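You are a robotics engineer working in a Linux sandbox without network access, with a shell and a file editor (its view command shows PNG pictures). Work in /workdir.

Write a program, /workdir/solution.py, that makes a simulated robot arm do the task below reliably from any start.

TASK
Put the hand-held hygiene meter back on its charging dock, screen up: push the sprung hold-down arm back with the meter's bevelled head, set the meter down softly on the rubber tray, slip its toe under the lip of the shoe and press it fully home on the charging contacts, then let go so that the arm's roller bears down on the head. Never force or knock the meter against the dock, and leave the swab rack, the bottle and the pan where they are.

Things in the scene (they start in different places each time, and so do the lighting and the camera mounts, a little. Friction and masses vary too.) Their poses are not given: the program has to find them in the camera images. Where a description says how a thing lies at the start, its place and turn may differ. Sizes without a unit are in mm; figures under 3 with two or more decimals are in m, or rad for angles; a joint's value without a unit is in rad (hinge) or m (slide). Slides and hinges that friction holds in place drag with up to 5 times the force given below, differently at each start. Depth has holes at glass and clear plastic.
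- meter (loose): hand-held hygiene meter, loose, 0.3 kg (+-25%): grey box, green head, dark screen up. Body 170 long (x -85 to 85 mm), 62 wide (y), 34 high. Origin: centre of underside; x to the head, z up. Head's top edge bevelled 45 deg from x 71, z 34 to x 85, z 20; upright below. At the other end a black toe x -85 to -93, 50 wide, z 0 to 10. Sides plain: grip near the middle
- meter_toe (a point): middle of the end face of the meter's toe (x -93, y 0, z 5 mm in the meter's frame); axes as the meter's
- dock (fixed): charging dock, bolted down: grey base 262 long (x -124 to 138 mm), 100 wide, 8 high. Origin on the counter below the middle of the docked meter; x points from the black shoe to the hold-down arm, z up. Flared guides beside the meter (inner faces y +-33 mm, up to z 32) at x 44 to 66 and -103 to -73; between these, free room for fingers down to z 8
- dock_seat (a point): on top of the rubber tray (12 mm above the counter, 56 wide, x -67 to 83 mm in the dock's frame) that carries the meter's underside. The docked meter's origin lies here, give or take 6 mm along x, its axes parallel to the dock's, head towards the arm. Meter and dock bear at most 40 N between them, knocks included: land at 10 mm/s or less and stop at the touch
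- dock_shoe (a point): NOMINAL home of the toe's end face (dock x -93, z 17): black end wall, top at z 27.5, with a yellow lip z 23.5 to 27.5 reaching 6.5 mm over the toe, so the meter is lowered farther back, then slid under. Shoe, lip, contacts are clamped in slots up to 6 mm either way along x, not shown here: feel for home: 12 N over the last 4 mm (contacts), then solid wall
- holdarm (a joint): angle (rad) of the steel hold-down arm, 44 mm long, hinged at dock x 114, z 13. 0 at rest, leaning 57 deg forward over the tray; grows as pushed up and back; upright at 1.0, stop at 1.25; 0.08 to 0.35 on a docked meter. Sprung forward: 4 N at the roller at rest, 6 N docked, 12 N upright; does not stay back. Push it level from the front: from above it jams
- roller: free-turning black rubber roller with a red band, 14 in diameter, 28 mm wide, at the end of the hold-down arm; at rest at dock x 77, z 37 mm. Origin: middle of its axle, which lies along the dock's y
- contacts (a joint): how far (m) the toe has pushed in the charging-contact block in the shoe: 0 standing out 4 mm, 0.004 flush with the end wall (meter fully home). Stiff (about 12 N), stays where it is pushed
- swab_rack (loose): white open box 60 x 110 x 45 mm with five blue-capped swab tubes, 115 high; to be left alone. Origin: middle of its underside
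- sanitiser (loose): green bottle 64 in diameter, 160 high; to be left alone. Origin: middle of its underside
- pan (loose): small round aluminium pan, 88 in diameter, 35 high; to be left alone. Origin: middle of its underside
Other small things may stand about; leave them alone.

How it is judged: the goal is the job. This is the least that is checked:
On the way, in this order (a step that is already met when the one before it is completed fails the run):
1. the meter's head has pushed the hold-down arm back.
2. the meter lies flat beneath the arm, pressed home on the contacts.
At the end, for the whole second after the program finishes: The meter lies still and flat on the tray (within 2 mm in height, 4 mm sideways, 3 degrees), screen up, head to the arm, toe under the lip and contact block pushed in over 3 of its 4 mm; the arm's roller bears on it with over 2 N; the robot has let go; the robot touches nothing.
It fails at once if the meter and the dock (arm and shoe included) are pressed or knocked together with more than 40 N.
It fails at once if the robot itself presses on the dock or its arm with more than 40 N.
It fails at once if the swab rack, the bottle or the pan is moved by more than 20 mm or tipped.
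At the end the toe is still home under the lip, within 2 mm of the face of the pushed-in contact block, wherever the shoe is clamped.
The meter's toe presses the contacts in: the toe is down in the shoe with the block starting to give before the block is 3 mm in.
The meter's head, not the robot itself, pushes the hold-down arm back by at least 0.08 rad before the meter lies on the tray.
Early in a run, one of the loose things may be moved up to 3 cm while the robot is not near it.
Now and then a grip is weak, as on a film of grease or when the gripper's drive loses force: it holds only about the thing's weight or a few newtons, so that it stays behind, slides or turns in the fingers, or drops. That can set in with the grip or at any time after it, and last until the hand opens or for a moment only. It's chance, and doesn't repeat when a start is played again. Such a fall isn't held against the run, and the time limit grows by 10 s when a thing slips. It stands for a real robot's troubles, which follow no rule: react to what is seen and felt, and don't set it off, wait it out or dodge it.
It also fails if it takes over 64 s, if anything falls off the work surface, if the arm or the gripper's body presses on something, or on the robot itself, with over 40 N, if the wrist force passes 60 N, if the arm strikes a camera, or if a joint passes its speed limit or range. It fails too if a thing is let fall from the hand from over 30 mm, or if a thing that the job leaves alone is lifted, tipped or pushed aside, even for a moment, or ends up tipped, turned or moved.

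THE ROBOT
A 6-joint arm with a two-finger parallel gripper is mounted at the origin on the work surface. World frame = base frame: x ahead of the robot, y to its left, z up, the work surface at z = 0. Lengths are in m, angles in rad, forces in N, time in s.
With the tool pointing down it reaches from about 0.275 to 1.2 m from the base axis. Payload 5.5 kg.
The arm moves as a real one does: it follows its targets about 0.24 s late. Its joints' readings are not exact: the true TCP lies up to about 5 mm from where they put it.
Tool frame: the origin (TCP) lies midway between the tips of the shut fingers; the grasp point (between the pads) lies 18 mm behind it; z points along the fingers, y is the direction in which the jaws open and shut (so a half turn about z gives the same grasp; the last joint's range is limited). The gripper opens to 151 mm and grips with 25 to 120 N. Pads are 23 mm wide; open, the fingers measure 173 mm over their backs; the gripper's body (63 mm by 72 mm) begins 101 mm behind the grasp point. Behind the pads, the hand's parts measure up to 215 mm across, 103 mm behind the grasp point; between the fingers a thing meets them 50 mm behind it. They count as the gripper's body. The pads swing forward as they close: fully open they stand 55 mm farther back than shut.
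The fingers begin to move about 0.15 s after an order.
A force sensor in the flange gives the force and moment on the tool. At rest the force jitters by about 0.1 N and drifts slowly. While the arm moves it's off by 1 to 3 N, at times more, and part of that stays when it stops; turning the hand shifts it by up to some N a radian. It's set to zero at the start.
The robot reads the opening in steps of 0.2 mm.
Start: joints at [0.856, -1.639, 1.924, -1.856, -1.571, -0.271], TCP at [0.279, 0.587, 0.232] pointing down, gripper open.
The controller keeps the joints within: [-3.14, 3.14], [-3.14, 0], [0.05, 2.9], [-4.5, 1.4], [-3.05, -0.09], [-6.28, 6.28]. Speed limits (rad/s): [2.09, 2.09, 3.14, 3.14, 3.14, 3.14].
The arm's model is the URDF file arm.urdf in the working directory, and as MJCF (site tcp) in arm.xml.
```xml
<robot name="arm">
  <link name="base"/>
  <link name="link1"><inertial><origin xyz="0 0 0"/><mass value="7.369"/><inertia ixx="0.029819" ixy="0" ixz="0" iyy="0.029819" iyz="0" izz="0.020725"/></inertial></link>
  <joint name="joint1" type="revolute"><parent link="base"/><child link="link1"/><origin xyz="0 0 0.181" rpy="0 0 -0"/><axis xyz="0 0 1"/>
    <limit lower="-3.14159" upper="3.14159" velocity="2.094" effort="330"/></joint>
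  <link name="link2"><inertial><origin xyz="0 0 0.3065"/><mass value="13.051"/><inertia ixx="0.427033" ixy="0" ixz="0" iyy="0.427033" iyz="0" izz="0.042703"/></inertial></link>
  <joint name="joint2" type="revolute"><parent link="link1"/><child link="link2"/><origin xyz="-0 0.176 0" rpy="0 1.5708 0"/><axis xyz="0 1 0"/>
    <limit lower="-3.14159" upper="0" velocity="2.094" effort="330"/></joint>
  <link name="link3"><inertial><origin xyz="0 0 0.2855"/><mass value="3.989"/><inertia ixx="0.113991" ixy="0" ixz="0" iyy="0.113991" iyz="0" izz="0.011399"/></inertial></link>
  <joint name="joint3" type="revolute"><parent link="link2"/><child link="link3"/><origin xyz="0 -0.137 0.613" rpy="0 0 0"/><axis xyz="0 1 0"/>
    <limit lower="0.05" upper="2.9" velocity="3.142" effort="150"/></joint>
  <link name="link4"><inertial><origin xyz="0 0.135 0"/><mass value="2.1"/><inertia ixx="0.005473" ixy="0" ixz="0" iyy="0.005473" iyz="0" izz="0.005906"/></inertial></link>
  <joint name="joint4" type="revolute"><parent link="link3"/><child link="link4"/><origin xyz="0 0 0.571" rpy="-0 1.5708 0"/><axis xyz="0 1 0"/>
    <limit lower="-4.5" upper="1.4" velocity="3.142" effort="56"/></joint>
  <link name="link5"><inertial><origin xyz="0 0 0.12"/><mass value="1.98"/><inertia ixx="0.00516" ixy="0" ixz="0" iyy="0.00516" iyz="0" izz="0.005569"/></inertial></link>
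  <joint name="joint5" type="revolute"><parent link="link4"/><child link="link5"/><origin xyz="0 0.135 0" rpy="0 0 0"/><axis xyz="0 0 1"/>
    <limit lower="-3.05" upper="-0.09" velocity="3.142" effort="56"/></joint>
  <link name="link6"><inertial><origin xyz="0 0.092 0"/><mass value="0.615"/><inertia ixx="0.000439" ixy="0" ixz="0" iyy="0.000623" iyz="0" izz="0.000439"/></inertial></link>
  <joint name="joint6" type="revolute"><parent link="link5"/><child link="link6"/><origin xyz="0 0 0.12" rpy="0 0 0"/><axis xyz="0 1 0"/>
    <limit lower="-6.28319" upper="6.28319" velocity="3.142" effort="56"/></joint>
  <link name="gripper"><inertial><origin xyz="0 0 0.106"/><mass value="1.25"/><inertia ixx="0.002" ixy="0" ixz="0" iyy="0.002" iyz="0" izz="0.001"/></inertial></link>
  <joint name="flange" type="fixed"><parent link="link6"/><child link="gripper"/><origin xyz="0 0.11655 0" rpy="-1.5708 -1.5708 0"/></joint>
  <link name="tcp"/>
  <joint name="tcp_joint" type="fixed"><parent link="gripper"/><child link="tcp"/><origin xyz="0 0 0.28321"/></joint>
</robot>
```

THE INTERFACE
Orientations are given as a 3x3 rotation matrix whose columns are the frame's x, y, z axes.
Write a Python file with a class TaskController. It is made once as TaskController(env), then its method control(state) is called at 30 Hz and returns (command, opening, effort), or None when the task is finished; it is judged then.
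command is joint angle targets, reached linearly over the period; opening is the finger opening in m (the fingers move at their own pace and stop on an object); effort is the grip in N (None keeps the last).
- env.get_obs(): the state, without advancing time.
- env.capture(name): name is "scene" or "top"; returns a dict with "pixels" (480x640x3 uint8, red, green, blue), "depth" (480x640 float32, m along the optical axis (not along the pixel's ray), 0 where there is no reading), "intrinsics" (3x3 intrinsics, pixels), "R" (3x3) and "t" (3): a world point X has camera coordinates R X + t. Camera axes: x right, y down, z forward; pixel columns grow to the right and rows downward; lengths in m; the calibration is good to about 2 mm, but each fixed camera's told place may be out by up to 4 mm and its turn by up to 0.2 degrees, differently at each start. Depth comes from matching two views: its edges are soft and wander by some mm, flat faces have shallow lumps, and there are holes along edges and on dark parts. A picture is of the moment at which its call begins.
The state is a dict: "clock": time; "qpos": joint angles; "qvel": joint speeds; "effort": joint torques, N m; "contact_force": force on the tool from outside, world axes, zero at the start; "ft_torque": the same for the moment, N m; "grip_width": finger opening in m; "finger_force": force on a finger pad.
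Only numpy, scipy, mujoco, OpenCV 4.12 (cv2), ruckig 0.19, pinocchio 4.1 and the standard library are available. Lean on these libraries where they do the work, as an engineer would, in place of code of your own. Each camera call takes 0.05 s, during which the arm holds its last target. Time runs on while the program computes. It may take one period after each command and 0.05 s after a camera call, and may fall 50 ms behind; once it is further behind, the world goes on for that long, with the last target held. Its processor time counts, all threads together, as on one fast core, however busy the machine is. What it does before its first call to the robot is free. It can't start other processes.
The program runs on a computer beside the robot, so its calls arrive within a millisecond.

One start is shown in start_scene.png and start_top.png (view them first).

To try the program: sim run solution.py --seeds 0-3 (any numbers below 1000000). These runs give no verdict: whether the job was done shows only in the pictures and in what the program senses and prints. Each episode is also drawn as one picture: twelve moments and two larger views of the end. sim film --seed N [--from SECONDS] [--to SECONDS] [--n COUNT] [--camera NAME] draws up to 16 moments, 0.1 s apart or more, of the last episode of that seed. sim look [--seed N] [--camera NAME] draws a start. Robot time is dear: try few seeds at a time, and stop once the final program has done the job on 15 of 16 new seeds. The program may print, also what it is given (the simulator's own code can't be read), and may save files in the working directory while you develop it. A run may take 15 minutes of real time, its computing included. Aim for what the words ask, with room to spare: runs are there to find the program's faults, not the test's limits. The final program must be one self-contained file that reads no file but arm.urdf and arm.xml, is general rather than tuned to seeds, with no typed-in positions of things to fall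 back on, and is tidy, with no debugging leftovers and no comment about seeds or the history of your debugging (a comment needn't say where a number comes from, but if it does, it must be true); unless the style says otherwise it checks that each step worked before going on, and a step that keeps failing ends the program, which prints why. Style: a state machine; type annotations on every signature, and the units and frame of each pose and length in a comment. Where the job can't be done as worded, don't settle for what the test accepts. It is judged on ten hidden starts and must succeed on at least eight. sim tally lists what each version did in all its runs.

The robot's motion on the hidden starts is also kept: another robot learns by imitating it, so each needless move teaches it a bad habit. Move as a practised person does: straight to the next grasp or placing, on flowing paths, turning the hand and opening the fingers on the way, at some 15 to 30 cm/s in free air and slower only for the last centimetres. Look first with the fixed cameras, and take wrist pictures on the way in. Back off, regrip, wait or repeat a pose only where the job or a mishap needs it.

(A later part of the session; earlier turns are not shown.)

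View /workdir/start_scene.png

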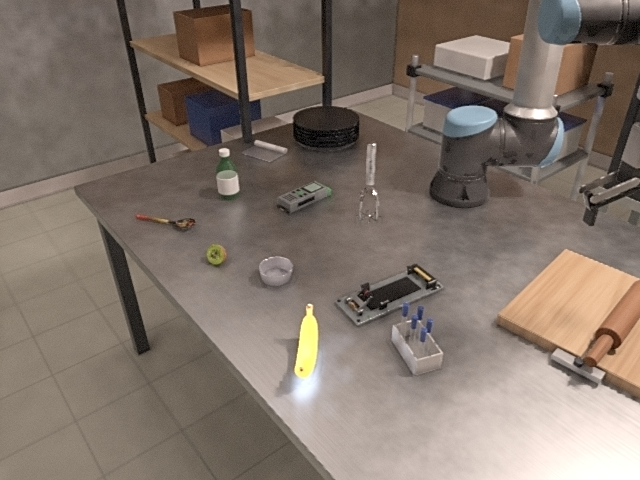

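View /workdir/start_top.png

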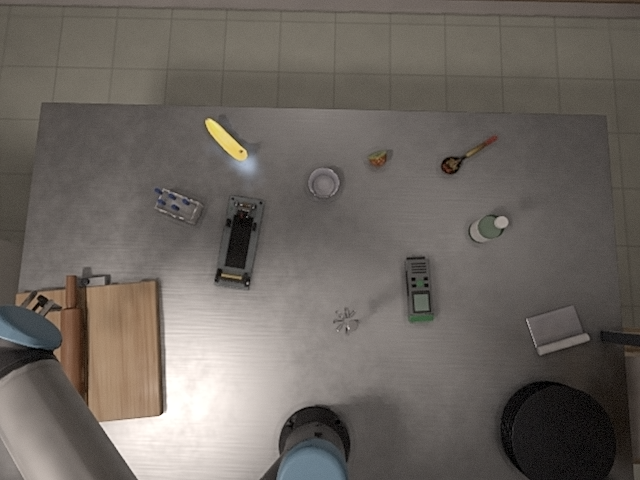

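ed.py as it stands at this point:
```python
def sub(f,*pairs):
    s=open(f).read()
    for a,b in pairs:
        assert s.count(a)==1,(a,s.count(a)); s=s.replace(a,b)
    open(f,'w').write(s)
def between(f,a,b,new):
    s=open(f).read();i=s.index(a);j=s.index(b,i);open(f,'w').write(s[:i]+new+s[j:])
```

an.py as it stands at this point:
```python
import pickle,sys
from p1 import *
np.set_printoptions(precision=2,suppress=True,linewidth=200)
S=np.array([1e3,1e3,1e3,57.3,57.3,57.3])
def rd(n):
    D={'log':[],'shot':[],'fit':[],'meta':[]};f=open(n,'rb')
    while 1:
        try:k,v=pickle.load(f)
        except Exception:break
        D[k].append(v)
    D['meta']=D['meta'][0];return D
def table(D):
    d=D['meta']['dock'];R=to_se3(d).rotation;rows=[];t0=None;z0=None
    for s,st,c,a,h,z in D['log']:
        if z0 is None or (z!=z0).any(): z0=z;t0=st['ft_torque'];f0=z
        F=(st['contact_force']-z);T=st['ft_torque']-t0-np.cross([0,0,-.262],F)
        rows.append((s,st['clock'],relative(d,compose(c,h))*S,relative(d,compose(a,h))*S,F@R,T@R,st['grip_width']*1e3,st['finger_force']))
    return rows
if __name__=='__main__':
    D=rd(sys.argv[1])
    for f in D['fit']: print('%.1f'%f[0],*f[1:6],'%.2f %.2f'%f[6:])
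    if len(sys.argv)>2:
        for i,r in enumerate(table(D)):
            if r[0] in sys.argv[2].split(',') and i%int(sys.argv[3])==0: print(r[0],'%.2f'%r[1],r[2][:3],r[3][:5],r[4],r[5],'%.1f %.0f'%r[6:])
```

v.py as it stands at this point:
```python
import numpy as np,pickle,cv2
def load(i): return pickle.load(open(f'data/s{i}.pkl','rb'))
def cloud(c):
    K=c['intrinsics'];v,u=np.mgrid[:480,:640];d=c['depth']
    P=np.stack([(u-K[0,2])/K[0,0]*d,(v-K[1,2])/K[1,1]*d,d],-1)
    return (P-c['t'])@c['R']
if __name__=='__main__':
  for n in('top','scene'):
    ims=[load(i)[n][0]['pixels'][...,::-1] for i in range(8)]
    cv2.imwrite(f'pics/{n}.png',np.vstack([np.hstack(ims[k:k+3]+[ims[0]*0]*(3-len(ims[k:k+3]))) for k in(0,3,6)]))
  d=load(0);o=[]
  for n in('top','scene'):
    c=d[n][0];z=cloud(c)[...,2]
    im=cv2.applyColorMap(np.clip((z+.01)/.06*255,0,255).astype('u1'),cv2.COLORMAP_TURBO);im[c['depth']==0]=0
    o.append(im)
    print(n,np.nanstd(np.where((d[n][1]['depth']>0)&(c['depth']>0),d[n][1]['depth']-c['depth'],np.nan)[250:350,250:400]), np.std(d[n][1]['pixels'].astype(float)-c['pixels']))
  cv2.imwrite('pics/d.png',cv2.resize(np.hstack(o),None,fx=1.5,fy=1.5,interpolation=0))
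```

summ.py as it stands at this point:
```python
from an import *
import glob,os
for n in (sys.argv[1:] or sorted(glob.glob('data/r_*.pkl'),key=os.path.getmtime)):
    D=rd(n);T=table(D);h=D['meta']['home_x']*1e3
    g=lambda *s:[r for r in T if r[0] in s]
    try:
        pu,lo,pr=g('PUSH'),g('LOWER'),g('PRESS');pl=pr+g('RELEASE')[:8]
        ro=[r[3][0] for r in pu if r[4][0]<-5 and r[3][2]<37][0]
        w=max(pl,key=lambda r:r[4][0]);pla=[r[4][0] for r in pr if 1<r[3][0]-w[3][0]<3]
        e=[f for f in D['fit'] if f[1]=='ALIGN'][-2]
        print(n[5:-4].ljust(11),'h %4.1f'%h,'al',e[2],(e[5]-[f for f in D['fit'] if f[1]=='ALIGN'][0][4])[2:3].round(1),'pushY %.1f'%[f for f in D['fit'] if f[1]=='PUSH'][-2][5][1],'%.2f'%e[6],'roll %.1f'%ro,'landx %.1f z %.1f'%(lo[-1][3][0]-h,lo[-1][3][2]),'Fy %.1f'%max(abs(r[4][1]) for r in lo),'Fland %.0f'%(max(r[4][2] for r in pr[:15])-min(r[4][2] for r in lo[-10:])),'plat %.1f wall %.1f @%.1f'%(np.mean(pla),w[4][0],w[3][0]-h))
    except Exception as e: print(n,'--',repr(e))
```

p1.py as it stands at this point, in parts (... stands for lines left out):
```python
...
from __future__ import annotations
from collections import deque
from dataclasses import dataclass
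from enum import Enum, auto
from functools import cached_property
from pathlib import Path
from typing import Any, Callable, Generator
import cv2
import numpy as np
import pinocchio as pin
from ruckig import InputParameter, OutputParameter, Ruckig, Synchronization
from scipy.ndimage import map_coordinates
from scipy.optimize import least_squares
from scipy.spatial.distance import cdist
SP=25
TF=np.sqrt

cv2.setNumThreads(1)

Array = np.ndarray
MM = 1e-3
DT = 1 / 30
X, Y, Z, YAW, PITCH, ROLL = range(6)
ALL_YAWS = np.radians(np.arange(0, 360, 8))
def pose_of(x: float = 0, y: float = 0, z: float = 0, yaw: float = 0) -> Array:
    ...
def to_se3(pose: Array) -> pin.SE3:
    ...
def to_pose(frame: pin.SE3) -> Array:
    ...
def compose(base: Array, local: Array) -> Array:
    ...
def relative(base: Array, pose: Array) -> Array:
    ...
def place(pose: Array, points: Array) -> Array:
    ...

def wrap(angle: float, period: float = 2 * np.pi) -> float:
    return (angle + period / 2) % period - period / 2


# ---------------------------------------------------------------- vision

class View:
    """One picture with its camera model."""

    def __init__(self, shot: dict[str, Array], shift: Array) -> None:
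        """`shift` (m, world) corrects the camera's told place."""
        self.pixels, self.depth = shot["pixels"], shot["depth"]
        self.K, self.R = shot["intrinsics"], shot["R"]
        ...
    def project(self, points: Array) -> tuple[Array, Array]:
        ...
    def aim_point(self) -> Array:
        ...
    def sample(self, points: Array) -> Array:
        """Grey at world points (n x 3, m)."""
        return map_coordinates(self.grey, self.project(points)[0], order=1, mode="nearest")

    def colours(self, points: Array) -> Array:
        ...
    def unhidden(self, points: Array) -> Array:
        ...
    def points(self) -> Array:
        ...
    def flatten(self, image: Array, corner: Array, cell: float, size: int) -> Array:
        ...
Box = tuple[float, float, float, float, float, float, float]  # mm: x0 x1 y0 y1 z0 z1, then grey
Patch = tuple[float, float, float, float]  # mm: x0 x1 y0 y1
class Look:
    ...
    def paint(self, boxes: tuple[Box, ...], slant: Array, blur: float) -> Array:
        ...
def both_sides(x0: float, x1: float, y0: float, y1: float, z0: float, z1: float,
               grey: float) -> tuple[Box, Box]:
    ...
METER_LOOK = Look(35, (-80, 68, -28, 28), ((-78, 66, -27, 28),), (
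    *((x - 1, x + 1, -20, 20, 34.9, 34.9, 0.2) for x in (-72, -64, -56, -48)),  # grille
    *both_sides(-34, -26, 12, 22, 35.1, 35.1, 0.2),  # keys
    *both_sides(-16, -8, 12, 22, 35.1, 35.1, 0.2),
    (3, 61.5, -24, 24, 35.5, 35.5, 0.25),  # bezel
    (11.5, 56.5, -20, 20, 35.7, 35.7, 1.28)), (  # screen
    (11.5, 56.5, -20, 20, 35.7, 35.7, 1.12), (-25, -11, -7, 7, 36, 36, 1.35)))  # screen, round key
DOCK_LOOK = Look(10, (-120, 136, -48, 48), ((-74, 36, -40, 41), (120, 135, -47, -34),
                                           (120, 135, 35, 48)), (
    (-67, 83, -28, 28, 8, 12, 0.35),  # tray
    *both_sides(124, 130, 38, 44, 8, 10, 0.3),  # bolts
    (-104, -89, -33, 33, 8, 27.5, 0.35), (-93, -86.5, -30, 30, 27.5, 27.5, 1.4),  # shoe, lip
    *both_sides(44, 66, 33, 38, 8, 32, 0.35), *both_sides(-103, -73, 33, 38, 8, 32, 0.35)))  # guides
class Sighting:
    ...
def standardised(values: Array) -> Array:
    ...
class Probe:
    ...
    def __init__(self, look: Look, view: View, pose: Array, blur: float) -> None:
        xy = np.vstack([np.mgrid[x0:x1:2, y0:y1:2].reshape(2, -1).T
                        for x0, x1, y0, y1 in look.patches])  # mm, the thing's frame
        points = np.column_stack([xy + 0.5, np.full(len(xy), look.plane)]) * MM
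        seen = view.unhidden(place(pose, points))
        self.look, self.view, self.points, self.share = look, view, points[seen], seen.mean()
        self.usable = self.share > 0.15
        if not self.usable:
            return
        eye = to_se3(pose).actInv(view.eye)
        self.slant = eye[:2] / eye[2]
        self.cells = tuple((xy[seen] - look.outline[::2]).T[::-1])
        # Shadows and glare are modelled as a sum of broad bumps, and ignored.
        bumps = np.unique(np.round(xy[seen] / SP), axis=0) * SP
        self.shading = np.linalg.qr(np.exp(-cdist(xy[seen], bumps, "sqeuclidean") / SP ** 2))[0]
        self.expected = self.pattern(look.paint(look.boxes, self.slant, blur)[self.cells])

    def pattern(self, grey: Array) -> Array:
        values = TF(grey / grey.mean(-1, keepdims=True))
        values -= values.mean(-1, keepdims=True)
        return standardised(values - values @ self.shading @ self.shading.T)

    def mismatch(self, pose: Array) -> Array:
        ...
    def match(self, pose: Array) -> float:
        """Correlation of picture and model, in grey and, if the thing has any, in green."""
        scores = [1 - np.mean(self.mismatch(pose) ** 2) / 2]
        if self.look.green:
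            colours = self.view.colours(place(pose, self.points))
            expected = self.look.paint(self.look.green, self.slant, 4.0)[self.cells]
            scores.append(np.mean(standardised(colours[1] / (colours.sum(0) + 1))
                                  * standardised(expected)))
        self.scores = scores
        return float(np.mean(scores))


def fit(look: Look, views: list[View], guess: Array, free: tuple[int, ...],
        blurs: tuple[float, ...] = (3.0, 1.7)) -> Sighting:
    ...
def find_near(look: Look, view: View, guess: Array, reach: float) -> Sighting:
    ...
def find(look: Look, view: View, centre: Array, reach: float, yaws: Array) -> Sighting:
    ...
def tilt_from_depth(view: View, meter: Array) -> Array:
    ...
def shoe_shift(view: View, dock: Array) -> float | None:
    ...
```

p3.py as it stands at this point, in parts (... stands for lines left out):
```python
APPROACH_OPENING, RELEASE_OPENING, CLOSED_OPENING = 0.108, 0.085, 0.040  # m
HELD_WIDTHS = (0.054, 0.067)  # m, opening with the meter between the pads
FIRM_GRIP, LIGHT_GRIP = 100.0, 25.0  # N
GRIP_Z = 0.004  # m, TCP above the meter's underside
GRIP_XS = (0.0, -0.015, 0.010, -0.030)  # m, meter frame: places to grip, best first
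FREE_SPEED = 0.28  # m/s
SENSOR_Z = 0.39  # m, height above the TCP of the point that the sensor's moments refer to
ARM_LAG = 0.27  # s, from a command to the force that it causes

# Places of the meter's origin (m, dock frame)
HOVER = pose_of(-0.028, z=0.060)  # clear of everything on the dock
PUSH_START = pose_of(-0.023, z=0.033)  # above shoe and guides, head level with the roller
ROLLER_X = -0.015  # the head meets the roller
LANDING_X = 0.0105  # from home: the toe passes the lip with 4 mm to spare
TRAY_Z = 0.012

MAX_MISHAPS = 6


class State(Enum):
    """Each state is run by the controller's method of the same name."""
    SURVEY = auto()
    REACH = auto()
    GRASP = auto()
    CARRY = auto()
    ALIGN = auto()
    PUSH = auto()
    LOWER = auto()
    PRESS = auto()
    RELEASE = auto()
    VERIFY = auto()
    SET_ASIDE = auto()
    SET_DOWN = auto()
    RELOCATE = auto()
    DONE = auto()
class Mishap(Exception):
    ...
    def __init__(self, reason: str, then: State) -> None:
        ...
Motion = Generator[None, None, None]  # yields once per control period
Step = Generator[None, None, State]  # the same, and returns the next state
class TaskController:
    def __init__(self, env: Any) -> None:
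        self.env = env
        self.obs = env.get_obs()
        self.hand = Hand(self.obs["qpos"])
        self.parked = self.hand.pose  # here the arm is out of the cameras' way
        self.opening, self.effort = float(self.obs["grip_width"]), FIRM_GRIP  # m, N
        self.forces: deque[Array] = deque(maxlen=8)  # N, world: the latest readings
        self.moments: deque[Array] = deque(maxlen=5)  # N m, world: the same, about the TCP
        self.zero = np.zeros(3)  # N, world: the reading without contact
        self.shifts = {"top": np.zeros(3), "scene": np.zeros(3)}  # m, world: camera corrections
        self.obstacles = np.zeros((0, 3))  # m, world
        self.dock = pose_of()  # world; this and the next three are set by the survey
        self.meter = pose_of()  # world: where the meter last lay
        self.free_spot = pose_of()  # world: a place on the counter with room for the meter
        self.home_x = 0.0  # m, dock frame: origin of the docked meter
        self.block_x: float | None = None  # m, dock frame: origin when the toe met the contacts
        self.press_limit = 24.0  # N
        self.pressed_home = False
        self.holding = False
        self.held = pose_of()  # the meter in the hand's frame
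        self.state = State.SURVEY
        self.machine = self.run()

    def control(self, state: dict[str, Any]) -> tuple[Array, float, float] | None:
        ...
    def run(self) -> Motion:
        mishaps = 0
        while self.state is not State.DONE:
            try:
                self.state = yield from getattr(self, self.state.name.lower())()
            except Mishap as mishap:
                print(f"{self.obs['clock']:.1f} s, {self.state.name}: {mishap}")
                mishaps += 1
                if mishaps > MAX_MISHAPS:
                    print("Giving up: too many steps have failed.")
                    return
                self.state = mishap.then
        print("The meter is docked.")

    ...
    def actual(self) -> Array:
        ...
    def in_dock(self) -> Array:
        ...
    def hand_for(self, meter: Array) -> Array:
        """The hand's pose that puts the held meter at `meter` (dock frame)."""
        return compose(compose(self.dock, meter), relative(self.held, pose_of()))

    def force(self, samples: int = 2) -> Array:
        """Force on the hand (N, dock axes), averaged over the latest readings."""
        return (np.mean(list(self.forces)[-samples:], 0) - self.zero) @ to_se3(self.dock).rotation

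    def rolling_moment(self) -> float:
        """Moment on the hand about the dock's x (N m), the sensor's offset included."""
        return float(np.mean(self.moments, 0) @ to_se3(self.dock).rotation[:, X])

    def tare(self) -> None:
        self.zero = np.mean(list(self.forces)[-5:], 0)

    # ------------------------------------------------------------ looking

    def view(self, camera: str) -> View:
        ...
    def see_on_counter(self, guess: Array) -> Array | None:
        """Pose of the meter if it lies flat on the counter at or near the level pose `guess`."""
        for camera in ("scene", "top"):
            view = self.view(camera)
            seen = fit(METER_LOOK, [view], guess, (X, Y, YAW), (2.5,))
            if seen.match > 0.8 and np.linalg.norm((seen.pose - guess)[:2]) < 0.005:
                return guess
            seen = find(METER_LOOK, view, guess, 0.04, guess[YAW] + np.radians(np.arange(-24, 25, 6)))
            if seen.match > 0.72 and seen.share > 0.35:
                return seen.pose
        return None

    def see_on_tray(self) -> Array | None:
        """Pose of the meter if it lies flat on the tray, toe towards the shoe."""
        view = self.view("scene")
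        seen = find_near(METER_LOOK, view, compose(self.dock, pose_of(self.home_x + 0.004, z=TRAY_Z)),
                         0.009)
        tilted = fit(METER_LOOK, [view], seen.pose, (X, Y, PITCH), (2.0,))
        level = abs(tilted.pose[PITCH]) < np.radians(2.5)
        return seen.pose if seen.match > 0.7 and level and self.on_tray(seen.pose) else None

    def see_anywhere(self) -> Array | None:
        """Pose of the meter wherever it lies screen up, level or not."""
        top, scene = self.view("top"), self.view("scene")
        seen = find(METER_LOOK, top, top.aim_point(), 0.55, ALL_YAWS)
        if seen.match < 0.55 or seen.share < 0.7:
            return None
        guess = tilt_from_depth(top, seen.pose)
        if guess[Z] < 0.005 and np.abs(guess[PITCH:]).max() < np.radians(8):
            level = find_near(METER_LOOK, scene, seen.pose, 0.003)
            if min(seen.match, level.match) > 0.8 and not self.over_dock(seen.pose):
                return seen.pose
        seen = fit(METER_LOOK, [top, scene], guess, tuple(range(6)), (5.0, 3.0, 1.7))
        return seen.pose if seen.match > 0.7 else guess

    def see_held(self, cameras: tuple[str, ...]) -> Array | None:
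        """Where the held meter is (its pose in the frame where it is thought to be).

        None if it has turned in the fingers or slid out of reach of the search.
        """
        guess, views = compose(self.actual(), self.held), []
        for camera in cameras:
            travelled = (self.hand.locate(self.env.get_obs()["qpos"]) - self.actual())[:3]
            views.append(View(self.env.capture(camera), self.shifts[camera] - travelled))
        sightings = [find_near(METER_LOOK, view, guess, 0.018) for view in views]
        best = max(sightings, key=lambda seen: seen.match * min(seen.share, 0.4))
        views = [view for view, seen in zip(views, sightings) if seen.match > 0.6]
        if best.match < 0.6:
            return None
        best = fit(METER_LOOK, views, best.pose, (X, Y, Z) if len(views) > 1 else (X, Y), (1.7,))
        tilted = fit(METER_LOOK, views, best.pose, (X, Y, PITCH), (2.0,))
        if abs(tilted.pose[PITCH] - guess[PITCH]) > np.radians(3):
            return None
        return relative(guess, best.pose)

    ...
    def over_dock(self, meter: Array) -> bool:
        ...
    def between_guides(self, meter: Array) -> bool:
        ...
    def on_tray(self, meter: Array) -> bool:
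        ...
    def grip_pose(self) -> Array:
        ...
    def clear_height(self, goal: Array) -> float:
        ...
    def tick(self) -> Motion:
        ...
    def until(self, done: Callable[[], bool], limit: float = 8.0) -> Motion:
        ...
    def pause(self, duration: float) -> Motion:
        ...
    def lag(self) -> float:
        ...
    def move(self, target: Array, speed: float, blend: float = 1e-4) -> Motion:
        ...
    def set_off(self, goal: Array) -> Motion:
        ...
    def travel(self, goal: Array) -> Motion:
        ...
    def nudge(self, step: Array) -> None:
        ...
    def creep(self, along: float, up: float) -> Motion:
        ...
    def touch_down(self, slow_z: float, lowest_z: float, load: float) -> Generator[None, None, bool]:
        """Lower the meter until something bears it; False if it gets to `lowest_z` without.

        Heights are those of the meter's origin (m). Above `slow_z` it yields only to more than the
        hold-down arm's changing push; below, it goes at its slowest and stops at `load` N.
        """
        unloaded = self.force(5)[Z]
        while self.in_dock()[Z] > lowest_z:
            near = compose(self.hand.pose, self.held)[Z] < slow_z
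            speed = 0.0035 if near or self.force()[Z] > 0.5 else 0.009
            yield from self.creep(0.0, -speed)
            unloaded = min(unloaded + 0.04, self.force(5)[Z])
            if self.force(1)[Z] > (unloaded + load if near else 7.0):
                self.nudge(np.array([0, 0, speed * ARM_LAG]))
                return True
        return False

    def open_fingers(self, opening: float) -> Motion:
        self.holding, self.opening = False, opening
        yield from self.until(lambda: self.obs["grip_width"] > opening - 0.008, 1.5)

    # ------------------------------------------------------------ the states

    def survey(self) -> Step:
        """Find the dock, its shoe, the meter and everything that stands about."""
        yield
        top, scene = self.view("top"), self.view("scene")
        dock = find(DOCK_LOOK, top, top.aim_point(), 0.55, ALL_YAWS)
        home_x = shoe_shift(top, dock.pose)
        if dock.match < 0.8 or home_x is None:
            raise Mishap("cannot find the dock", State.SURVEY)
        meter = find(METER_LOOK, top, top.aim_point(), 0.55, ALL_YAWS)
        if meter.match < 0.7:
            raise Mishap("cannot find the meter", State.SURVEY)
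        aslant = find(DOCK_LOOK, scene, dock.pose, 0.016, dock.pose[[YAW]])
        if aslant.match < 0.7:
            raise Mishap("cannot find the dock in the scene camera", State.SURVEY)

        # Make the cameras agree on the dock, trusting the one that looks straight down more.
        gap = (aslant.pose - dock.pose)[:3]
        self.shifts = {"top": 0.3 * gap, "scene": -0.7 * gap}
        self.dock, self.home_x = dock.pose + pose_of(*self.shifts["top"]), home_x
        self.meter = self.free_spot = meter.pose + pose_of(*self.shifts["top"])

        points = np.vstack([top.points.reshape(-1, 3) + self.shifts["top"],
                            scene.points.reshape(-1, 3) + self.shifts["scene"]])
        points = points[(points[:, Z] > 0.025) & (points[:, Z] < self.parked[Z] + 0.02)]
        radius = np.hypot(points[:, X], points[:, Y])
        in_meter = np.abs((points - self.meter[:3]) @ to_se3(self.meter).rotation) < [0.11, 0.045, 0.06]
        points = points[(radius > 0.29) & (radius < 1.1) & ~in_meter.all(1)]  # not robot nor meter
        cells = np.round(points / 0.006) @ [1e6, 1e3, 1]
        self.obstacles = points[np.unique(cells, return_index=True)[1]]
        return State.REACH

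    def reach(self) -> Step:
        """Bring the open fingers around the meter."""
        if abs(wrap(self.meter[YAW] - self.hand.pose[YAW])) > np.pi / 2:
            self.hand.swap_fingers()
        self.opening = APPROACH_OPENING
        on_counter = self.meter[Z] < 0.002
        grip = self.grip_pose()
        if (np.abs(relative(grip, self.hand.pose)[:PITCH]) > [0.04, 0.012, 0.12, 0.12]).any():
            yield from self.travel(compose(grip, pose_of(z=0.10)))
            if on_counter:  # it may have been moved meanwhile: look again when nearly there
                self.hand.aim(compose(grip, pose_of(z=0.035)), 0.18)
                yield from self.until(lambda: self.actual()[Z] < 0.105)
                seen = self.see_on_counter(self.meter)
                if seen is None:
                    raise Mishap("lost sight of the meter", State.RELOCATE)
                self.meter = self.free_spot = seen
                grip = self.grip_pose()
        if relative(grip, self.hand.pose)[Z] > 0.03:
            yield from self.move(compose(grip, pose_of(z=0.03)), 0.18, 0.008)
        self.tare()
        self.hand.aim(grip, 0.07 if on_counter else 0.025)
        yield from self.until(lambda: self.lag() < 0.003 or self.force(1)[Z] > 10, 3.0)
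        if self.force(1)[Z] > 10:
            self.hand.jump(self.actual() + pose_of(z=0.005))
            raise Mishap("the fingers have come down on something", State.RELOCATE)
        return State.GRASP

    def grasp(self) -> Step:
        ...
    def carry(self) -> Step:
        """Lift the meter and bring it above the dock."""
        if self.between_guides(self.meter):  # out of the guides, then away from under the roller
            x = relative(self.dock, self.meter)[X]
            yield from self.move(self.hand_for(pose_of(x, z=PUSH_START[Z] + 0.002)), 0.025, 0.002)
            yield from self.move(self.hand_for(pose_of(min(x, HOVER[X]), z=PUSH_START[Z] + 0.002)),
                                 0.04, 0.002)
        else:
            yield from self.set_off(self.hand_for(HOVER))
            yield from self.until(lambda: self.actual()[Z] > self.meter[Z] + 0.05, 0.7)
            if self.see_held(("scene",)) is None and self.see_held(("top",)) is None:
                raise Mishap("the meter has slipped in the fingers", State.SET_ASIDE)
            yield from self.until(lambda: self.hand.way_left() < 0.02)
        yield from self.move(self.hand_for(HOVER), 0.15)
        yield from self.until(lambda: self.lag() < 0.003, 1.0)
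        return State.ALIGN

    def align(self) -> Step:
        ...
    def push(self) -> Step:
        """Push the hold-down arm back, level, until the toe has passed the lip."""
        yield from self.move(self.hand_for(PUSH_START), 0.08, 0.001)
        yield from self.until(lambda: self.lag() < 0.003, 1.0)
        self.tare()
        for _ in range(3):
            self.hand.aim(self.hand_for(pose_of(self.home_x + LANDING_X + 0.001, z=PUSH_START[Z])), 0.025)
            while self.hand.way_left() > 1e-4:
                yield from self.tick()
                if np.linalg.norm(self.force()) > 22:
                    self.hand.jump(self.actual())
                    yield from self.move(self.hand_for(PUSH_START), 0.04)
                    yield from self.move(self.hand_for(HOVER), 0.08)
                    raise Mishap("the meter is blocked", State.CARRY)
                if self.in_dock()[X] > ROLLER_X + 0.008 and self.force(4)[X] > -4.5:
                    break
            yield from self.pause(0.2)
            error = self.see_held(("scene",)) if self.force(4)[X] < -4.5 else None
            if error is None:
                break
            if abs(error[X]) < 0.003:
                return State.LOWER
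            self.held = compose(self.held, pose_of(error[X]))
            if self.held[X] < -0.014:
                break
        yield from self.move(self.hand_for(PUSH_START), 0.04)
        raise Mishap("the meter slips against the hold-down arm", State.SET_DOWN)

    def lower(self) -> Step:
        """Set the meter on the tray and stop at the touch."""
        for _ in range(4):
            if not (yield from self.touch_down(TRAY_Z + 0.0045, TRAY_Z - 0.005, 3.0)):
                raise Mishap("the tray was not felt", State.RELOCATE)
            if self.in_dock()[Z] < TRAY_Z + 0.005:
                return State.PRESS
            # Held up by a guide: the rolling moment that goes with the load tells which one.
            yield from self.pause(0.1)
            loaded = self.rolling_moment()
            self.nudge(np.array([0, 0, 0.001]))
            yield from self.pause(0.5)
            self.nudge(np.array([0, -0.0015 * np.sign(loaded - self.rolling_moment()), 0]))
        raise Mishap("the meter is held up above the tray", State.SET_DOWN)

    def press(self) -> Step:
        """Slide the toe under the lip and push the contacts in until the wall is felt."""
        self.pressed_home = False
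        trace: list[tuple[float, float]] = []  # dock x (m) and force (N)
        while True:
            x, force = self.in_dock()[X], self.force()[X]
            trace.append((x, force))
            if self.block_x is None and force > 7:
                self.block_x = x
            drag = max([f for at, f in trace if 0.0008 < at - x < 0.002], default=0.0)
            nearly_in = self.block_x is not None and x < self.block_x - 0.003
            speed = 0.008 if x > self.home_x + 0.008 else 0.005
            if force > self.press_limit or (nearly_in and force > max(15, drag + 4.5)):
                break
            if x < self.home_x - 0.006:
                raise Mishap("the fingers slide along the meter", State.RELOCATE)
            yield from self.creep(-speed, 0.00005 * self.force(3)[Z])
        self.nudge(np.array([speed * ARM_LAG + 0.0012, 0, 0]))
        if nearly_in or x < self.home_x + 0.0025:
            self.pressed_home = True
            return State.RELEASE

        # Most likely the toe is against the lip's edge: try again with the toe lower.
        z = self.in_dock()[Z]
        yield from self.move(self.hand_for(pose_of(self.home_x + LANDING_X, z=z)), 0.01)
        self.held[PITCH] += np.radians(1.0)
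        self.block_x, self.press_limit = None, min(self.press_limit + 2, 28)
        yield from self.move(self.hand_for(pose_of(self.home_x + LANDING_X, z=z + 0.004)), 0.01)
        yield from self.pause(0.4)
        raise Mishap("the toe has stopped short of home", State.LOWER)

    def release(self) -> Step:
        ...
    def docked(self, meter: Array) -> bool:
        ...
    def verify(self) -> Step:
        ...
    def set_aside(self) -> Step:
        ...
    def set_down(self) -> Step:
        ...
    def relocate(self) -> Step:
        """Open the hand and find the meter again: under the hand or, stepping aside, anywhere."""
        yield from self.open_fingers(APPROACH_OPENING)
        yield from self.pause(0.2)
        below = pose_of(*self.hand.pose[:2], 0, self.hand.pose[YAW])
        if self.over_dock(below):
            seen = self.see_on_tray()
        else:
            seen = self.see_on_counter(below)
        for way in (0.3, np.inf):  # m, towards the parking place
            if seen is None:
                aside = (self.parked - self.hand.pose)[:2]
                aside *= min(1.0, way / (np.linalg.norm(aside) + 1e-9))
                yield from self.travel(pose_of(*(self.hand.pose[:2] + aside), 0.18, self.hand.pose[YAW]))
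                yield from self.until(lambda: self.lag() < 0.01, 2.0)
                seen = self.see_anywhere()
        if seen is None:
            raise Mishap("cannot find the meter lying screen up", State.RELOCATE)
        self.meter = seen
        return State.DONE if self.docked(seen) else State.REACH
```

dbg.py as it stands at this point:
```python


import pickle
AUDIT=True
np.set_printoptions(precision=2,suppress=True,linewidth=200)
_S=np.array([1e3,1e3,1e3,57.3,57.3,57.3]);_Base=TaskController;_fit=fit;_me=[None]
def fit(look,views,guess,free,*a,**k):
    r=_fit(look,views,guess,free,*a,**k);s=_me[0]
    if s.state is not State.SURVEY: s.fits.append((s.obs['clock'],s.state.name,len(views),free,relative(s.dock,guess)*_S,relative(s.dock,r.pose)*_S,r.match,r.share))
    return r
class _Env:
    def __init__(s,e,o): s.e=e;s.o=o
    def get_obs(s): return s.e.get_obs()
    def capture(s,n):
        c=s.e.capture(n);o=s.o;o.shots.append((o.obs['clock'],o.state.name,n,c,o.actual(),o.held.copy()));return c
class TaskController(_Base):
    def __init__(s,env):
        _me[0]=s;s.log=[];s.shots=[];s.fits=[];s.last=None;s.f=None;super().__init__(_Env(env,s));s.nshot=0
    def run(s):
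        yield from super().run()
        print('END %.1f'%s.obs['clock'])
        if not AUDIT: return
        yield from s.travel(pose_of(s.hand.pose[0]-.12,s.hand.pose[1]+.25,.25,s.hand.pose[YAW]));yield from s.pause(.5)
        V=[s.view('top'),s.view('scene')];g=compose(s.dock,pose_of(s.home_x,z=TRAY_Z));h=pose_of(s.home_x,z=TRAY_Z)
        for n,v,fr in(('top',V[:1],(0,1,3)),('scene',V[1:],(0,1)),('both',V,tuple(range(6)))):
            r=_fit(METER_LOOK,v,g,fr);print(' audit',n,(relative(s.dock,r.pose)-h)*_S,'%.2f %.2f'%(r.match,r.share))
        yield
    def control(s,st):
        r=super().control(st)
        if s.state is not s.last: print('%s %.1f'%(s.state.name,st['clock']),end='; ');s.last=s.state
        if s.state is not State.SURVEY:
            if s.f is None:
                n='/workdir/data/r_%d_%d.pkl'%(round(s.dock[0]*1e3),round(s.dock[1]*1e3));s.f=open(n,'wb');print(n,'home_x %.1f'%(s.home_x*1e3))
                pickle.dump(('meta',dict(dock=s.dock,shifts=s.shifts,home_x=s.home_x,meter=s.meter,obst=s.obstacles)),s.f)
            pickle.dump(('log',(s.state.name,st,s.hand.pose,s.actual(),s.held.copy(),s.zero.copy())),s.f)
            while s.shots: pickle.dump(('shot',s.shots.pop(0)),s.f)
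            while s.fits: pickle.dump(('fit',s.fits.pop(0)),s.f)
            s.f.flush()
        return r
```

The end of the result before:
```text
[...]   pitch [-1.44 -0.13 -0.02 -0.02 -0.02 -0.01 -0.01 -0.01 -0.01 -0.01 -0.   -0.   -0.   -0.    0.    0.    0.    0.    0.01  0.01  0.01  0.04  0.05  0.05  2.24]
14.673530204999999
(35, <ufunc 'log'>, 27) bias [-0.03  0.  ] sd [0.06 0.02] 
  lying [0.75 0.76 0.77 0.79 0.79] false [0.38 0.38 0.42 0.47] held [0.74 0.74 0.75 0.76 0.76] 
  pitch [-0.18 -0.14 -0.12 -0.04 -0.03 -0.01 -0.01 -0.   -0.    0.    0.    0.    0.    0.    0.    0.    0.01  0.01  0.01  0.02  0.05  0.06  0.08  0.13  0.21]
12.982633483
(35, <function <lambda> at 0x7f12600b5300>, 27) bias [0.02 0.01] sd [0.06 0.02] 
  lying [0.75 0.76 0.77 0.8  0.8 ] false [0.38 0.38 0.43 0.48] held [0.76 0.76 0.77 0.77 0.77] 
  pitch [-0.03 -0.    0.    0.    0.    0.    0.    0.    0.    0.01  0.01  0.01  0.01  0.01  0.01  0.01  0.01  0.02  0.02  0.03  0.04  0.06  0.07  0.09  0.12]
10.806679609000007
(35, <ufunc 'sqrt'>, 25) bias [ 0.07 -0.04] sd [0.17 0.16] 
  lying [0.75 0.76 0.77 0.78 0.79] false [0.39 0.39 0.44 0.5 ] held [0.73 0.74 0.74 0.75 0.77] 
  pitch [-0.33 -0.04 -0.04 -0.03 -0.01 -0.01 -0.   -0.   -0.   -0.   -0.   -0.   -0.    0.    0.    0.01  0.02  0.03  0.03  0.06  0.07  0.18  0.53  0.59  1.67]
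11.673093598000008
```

```bash
cd /workdir; sed -i 's/self.project(points)\[0\], order=1, mode="nearest")/self.project(points)[0], float, order=1, mode="nearest")/' p1.py; OMP_NUM_THREADS=1 python3 bench.py
```

```text
(25, <ufunc 'sqrt'>, 27) bias [ 0.05 -0.09] sd [0.42 0.6 ] 
  lying [0.76 0.77 0.79 0.84 0.85] false [0.37 0.38 0.4  0.45] held [0.76 0.76 0.78 0.79 0.79] 
  pitch [-0.49 -0.48 -0.46 -0.26 -0.14 -0.13  0.03  0.07  0.11  0.12  0.14  0.22  0.23  0.27  0.36  0.42  0.45  0.52  0.55  0.67  0.72  0.72  0.76  1.02  1.92]
13.977178304999999
(35, <ufunc 'sqrt'>, 27) bias [ 0.07 -0.1 ] sd [0.42 0.63] 
  lying [0.75 0.77 0.79 0.84 0.85] false [0.38 0.38 0.42 0.48] held [0.76 0.77 0.77 0.78 0.79] 
  pitch [-0.39 -0.36 -0.32 -0.28 -0.13 -0.01  0.04  0.07  0.15  0.16  0.19  0.29  0.39  0.41  0.43  0.47  0.53  0.54  0.59  0.61  0.61  0.73  0.82  1.11  2.08]
13.338614615
(50, <ufunc 'sqrt'>, 27) bias [ 0.   -0.09] sd [0.43 0.55] 
  lying [0.76 0.8  0.81 0.85 0.86] false [0.43 0.46 0.47 0.48] held [0.77 0.77 0.78 0.78 0.79] 
  pitch [-0.29 -0.27 -0.26 -0.19 -0.14 -0.02 -0.01  0.01  0.05  0.1   0.22  0.31  0.32  0.36  0.43  0.46  0.52  0.54  0.57  0.59  0.66  0.7   0.73  0.89  2.29]
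10.697458298999997
(35, <ufunc 'log'>, 27) bias [ 0.08 -0.08] sd [0.42 0.63] 
  lying [0.75 0.77 0.78 0.84 0.84] false [0.38 0.39 0.43 0.47] held [0.75 0.76 0.76 0.78 0.78] 
  pitch [-0.34 -0.29 -0.27 -0.27 -0.09  0.02  0.03  0.12  0.19  0.19  0.3   0.35  0.39  0.44  0.45  0.48  0.5   0.57  0.6   0.63  0.63  0.74  0.87  1.14  2.1 ]
14.508247939
(35, <function <lambda> at 0x7f70a13d9300>, 27) bias [ 0.06 -0.13] sd [0.42 0.64] 
  lying [0.75 0.77 0.78 0.84 0.85] false [0.38 0.39 0.43 0.48] held [0.76 0.77 0.78 0.78 0.79] 
  pitch [-0.44 -0.42 -0.33 -0.27 -0.18 -0.04  0.04  0.09  0.14  0.16  0.16  0.26  0.4   0.41  0.41  0.46  0.53  0.59  0.59  0.59  0.62  0.7   0.78  1.11  2.09]
12.171372728000001
(35, <ufunc 'sqrt'>, 25) bias [ 0.07 -0.13] sd [0.42 0.62] 
  lying [0.75 0.78 0.79 0.84 0.85] false [0.39 0.4  0.46 0.5 ] held [0.75 0.75 0.77 0.78 0.79] 
  pitch [-0.32 -0.3  -0.28 -0.28 -0.1   0.    0.05  0.09  0.13  0.14  0.22  0.33  0.38  0.42  0.43  0.44  0.54  0.57  0.58  0.62  0.64  0.67  0.83  1.02  2.08]
10.340290996000007
```

```bash
cd /workdir; python3 - <<'E'
from ed import *
sub('p1.py',('SP=25\nTF=np.sqrt\n',''),
('''        bumps = np.unique(np.round(xy[seen] / SP), axis=0) * SP
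        self.shading = np.linalg.qr(np.exp(-cdist(xy[seen], bumps, "sqeuclidean") / SP ** 2))[0]
''','''        coarse = xy[seen] / 40
        bumps = np.exp(-cdist(coarse, np.unique(np.round(coarse), axis=0), "sqeuclidean"))
        self.shading = np.linalg.qr(np.column_stack([np.ones(len(bumps)), bumps]))[0]
'''),
('''        values = TF(grey / grey.mean(-1, keepdims=True))
        values -= values.mean(-1, keepdims=True)
        return standardised(values - values @ self.shading @ self.shading.T)''','''        return standardised(grey - grey @ self.shading @ self.shading.T)'''),
('        self.scores = scores\n',''),
('class View:','GOOD_MATCH = 0.6  # correlation of picture and model from which a thing counts as seen\n\n\nclass View:'))
sub('p3.py',
('seen.match > 0.8 and np.linalg.norm','seen.match > GOOD_MATCH + 0.1 and np.linalg.norm'),
('seen.match > 0.72 and seen.share > 0.35','seen.match > GOOD_MATCH and seen.share > 0.35'),
('return seen.pose if seen.match > 0.7 and level','return seen.pose if seen.match > GOOD_MATCH and level'),
('seen.match < 0.55 or','seen.match < GOOD_MATCH - 0.1 or'),
('min(seen.match, level.match) > 0.8','level.match > GOOD_MATCH'),
('seen.pose if seen.match > 0.7 else guess','seen.pose if seen.match > GOOD_MATCH else guess'),
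('if seen.match > 0.6]','if seen.match > GOOD_MATCH]'),
('''        best = max(sightings, key=lambda seen: seen.match * min(seen.share, 0.4))
''',''),
('''        if best.match < 0.6:
            return None
''','''        if not views:
            return None
        best = max(sightings, key=lambda seen: seen.share * (seen.match > GOOD_MATCH))
'''),
('dock.match < 0.8','dock.match < GOOD_MATCH'),('meter.match < 0.7','meter.match < GOOD_MATCH'),('aslant.match < 0.7','aslant.match < GOOD_MATCH'),
('''        mishaps = 0
''',''),('''                mishaps += 1
                if mishaps > MAX_MISHAPS:''','''                self.mishaps.append(self.state)
                if len(self.mishaps) > MAX_MISHAPS:'''),
('''        self.state = State.SURVEY
''','''        self.mishaps: list[State] = []  # the states that have failed so far
        self.state = State.SURVEY
'''),
('''                if seen is None:
                    raise Mishap("lost sight of the meter", State.RELOCATE)
                self.meter = self.free_spot = seen
                grip = self.grip_pose()
''','''                if seen is not None:
                    self.meter = self.free_spot = seen
                    grip = self.grip_pose()
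                elif State.REACH not in self.mishaps:  # the second time, it is only hidden
                    raise Mishap("lost sight of the meter", State.RELOCATE)
'''),
('''            if self.see_held(("scene",)) is None and self.see_held(("top",)) is None:
''','''            if self.mishaps.count(State.CARRY) < 2 and all(
                    self.see_held((camera,)) is None for camera in ("scene", "top")):
'''),
('''    def rolling_moment(self) -> float:
        """Moment on the hand about the dock's x (N m), the sensor's offset included."""
        return float(np.mean(self.moments, 0) @ to_se3(self.dock).rotation[:, X])
''','''    def moment(self) -> Array:
        """Moment on the hand about the TCP (N m, dock axes), the sensor's offset included."""
        return np.mean(self.moments, 0) @ to_se3(self.dock).rotation
'''),
('''    def open_fingers''','''    def dip_toe(self, angle: float) -> Motion:
        """Undo a tilt of `angle` rad (toe high) that the meter has taken in the fingers."""
        meter = relative(self.dock, compose(self.hand.pose, self.held))
        self.held[PITCH] += angle
        yield from self.move(self.hand_for(meter), 0.01)
        yield from self.pause(0.4)

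    def open_fingers'''),
('''            self.hand.aim(self.hand_for(pose_of(self.home_x + LANDING_X + 0.001, z=PUSH_START[Z])), 0.025)
''','''            self.hand.aim(self.hand_for(PUSH_END + pose_of(self.home_x)), 0.025)
'''),
('''LANDING_X = 0.0105  # from home: the toe passes the lip with 4 mm to spare
''','''# x from home: the toe clears the lip by 3 mm when the robot has given way to the roller's push,
# which also tips the head down as much as this pose (rad) tips it up.
PUSH_END = np.array([0.0115, 0, PUSH_START[Z], 0, -0.0035, 0])
'''),
('''            if self.block_x is None and force > 7:''','''            at_block = x < self.home_x + 0.0055
            if self.block_x is None and at_block and force > 3.5:'''),
('''            if force > self.press_limit or (nearly_in and force > max(15, drag + 4.5)):
                break''','''            at_wall = nearly_in and force > max(14, drag + 4.5)
            if at_wall or force > self.press_limit - (0 if at_block else 10):
                break'''),
('0.00005 * self.force(3)[Z])','0.0001 * (self.force(3)[Z] - 1))  # resting lightly'),
('speed * ARM_LAG]))\n                return True','speed * 0.2]))\n                return True'),
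)
between('p3.py','        z = self.in_dock()[Z]\n        yield from self.move(self.hand_for(pose_of(self.home_x + LANDING_X','        raise Mishap("the toe has','''        back = self.home_x + PUSH_END[X] - relative(self.dock, compose(self.hand.pose, self.held))[X]
        for step in ([back, 0, 0], [0, 0, 0.003]):
            yield from self.move(self.hand.pose + pose_of(*to_se3(self.dock).rotation @ step), 0.012)
        yield from self.dip_toe(np.radians(1.0))
        self.block_x, self.press_limit = None, min(self.press_limit + 2, 28)
''')
between('p3.py','    def lower(','        raise Mishap("the meter is held up','''    def lower(self) -> Step:
        """Set the meter on the tray and stop at the touch."""
        for _ in range(5):
            if not (yield from self.touch_down(TRAY_Z + 0.0045, TRAY_Z - 0.005, 3.0)):
                raise Mishap("the tray was not felt", State.RELOCATE)
            height = self.in_dock()[Z] - TRAY_Z
            if height < 0.002:
                return State.PRESS

            # It has touched too early. The moment that goes with the load tells where.
            yield from self.pause(0.1)
            loaded = self.moment()
            self.nudge(np.array([0, 0, 0.001]))
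            yield from self.pause(0.5)
            support = loaded - self.moment()
            if height > 0.008:  # on a guide
                self.nudge(np.array([0, -0.0015 * np.sign(support[X]), 0]))
            elif support[Y] < -0.15:  # head first
                yield from self.dip_toe((height - 0.0005) / 0.08)
            elif support[Y] > 0.15 and height > 0.003:  # toe first
                yield from self.dip_toe(-(height - 0.0015) / 0.07)
            else:  # flat: it sits lower in the fingers than was thought
                self.held[Z] -= height - 0.001
''')
s=open('dbg.py').read()
s=s.replace("o.shots.append((o.obs['clock'],o.state.name,n,c,","o.n=getattr(o,'n',0)+1\n        if o.n>22: return c\n        o.shots.append((o.obs['clock'],o.state.name,n,c,").replace("c=s.e.capture(n);o=s.o;o.n","c=s.e.capture(n);o=s.o;o.n")
open('dbg.py','w').write(s)
E
cat > t6.py <<'E'
from an import *
from v import load
import glob,time
sh=[(load(i)['top'][0],load(i)['scene'][0]) for i in range(8)]+[tuple(s[3] for s in rd(n)['shot'][:2]) for n in ('old/b_r_572_190.pkl','old/b_r_576_-104.pkl')]
for a,b in sh:
    t=time.process_time();top,sc=View(a,np.zeros(3)),View(b,np.zeros(3))
    d=find(DOCK_LOOK,top,top.aim_point(),.55,ALL_YAWS);m=find(METER_LOOK,top,top.aim_point(),.55,ALL_YAWS);s=find(DOCK_LOOK,sc,d.pose,.016,d.pose[[3]])
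    print((d.pose*S)[[0,1,3]],(m.pose*S)[[0,1,3]],((s.pose-d.pose)*S)[[0,1,3]],np.array([d.match,m.match,s.match,shoe_shift(top,d.pose)*1e3,shoe_shift(sc,s.pose)*1e3,time.process_time()-t]))
E
OMP_NUM_THREADS=1 python3 t6.py
```

```text
[488.15 248.91 -22.31] [705.31 -58.24  89.27] [-12.47  -3.36  -0.13] [ 0.94  0.92  0.94 -5.17 -5.47  2.31]
[ 570.07 -150.29   20.48] [ 559.75  204.03 -131.4 ] [ 7.7  -5.07  0.1 ] [ 0.93  0.93  0.9  -2.9  -3.12  1.15]
[523.   200.57 -18.87] [ 559.85 -150.72 -157.8 ] [-3.09  7.44  0.02] [ 0.95  0.92  0.95 -0.34  0.19  1.23]
[ 567.77 -120.05    3.61] [515.03 253.99 181.76] [1.22 2.82 0.05] [0.94 0.93 0.9  5.42 5.97 1.12]
[529.3  222.96 -19.22] [ 566.02 -115.45  -58.99] [-7.42 -5.85 -0.  ] [0.94 0.93 0.86 4.88 3.59 1.07]
[ 507.52 -296.42  -10.04] [633.38 121.73 -31.37] [  0.85 -10.75  -0.12] [ 0.93  0.92  0.85 -2.7  -4.2   1.28]
[543.16 293.51  -5.57] [ 581.41 -185.39  -71.56] [ 4.82  0.94 -0.3 ] [ 0.95  0.95  0.94 -5.63 -5.53  1.23]
[ 548.26 -182.85  -12.55] [561.09 351.96  69.69] [-8.18  1.63 -0.67] [ 0.93  0.89  0.89 -3.24 -3.5   1.35]
[571.75 189.28  13.17] [ 562.58 -201.84  -21.46] [3.75 2.58 0.48] [ 0.94  0.92  0.82 -5.22 -5.49  1.27]
[ 577.52 -106.07   12.48] [496.04 168.08  57.42] [-3.33  6.44  0.07] [0.93 0.92 0.89 3.06 3.29 1.86]
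```

```bash
cd /workdir; cat > go.sh <<'E'
rm -f data/r_*; cat p1.py p2.py p3.py dbg.py $2 > dev.py; sim run dev.py --seeds $1 | grep -v -e 'drawn, pic' -e printed: -e 'audit scene' | sed 's/peaks (forces.*limit)://'; python3 summ.py
E
sh go.sh 7,8,10,11,12,13
```

```text
seed 7: ran (23.79 s, 0.47 s of it while the program computed)
   {'wrist_N': 17.43, 'joint_speed': 0.25}
    SURVEY 0.0; REACH 0.0; /workdir/data/r_546_-182.pkl home_x -3.5
    GRASP 3.7; CARRY 4.3; 4.8 s, CARRY: the meter has left the fingers
    RELOCATE 4.8; REACH 5.5; GRASP 7.0; CARRY 7.6; ALIGN 10.6; PUSH 10.7; LOWER 13.0; PRESS 15.9; RELEASE 18.5; VERIFY 19.8; The meter is docked.
    END 19.8
    DONE 19.8;  audit top [-0.61 -0.87  0.    0.09 -0.    0.  ] 0.90 1.00
     audit both [-0.82 -0.97 -0.02 -0.14  0.3  -0.32] 0.86 1.90
seed 8: ran (21.8 s, 1.03 s of it while the program computed)
   {'wrist_N': 17.5, 'joint_speed': 0.3}
    SURVEY 0.0; REACH 0.0; /workdir/data/r_573_190.pkl home_x -5.2
    GRASP 5.9; CARRY 6.5; ALIGN 9.0; PUSH 9.0; LOWER 11.3; PRESS 14.3; RELEASE 16.6; VERIFY 17.8; The meter is docked.
    END 17.9
    DONE 17.9;  audit top [ 0.33 -0.6   0.   -0.3   0.    0.  ] 0.91 0.97
     audit both [ 0.39  0.01 -0.84 -0.16  0.13  0.87] 0.86 1.93
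seed 10: ran (22.45 s, 0.65 s of it while the program computed)
   {'wrist_N': 22.3, 'joint_speed': 0.35}
    SURVEY 0.0; REACH 0.0; /workdir/data/r_515_105.pkl home_x 2.8
    GRASP 6.0; CARRY 6.6; ALIGN 9.3; PUSH 9.4; LOWER 12.0; PRESS 14.7; RELEASE 17.2; VERIFY 18.5; The meter is docked.
    END 18.5
    DONE 18.5;  audit top [ 0.26 -0.66  0.   -0.3   0.    0.  ] 0.96 1.00
     audit both [ 0.67 -0.76 -0.38 -0.37 -0.54 -0.17] 0.94 1.99
seed 11: stopped at 74.00 s: out of time (74.0 s, 2.12 s of it while the program computed)
   {'wrist_N': 22.67, 'joint_speed': 0.68}
    SURVEY 0.0; REACH 0.0; /workdir/data/r_438_206.pkl home_x -4.0
    GRASP 5.3; CARRY 5.9; ALIGN 8.7; PUSH 8.7; 12.0 s, PUSH: the meter slips against the hold-down arm
    SET_DOWN 12.0; RELOCATE 13.6; REACH 16.7; GRASP 20.8; CARRY 21.9; ALIGN 23.2; PUSH 23.2; 26.5 s, PUSH: the meter slips against the hold-down arm
    SET_DOWN 26.5; RELOCATE 27.8; REACH 30.9; GRASP 34.9; CARRY 36.0; ALIGN 37.4; PUSH 37.5; 40.7 s, PUSH: the meter slips against the hold-down arm
    SET_DOWN 40.7; RELOCATE 43.0; REACH 46.1; GRASP 50.1; CARRY 51.2; ALIGN 52.6; PUSH 52.7; 56.0 s, PUSH: the meter slips against the hold-down arm
    SET_DOWN 56.0; RELOCATE 57.4; REACH 60.5; GRASP 64.4; CARRY 65.5; ALIGN 67.0; PUSH 67.0; 70.2 s, PUSH: the meter slips against the hold-down arm
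    SET_DOWN 70.2; RELOCATE 71.5; 
seed 12: ran (34.64 s, 0.57 s of it while the program computed)
   {'wrist_N': 36.94, 'joint_speed': 0.26}
    SURVEY 0.0; REACH 0.0; /workdir/data/r_476_-323.pkl home_x 5.5
    GRASP 4.0; CARRY 4.6; 5.1 s, CARRY: the meter has left the fingers
    RELOCATE 5.1; REACH 5.9; GRASP 7.4; CARRY 8.0; ALIGN 12.1; PUSH 12.1; LOWER 14.9; 24.8 s, LOWER: the meter is held up above the tray
    SET_DOWN 24.8; RELOCATE 25.4; REACH 26.1; GRASP 27.0; PRESS 28.1; RELEASE 29.3; VERIFY 30.6; The meter is docked.
    END 30.6
    DONE 30.6;  audit top [-0.43 -1.67  0.   -0.43  0.    0.  ] 0.88 1.00
     audit both [-0.83 -2.03  0.6  -0.43 -0.09 -1.17] 0.82 1.86
seed 13: ran (23.27 s, 1.17 s of it while the program computed)
   {'wrist_N': 19.64, 'joint_speed': 0.26}
    SURVEY 0.0; REACH 0.0; /workdir/data/r_544_-160.pkl home_x 3.0
    GRASP 4.5; CARRY 5.2; ALIGN 7.7; PUSH 7.8; LOWER 10.4; PRESS 15.8; RELEASE 18.1; VERIFY 19.3; The meter is docked.
    END 19.4
    DONE 19.4;  audit top [ 0.06 -0.72  0.   -0.19  0.    0.  ] 0.95 0.99
     audit both [ 0.21 -1.05  0.15 -0.2  -0.46 -0.63] 0.92 1.84
6 run
r_573_190   h -5.2 al 1 [0.] pushY -0.0 0.71 roll -13.4 landx 10.0 z 12.4 Fy 2.1 Fland 12 plat 8.5 wall 15.6 @1.5
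r_515_105   h  2.8 al 1 [0.] pushY 0.5 0.90 roll -15.4 landx 9.2 z 13.0 Fy 1.2 Fland 7 plat 8.3 wall 15.6 @0.1
r_546_-182  h -3.5 al 1 [0.] pushY 0.4 0.77 roll -14.0 landx 10.0 z 12.8 Fy 3.3 Fland 11 plat 7.8 wall 15.5 @-0.6
r_544_-160  h  3.0 al 1 [0.] pushY 0.6 0.79 roll -13.7 landx 9.8 z 12.8 Fy 9.2 Fland 5 plat 8.2 wall 16.2 @0.9
r_476_-323  h  5.5 al 1 [0.] pushY 0.1 0.75 roll -15.5 landx 10.0 z 17.2 Fy 5.9 Fland 5 plat 9.4 wall 26.2 @-2.4
data/r_438_206.pkl -- ValueError('max() iterable argument is empty')
```

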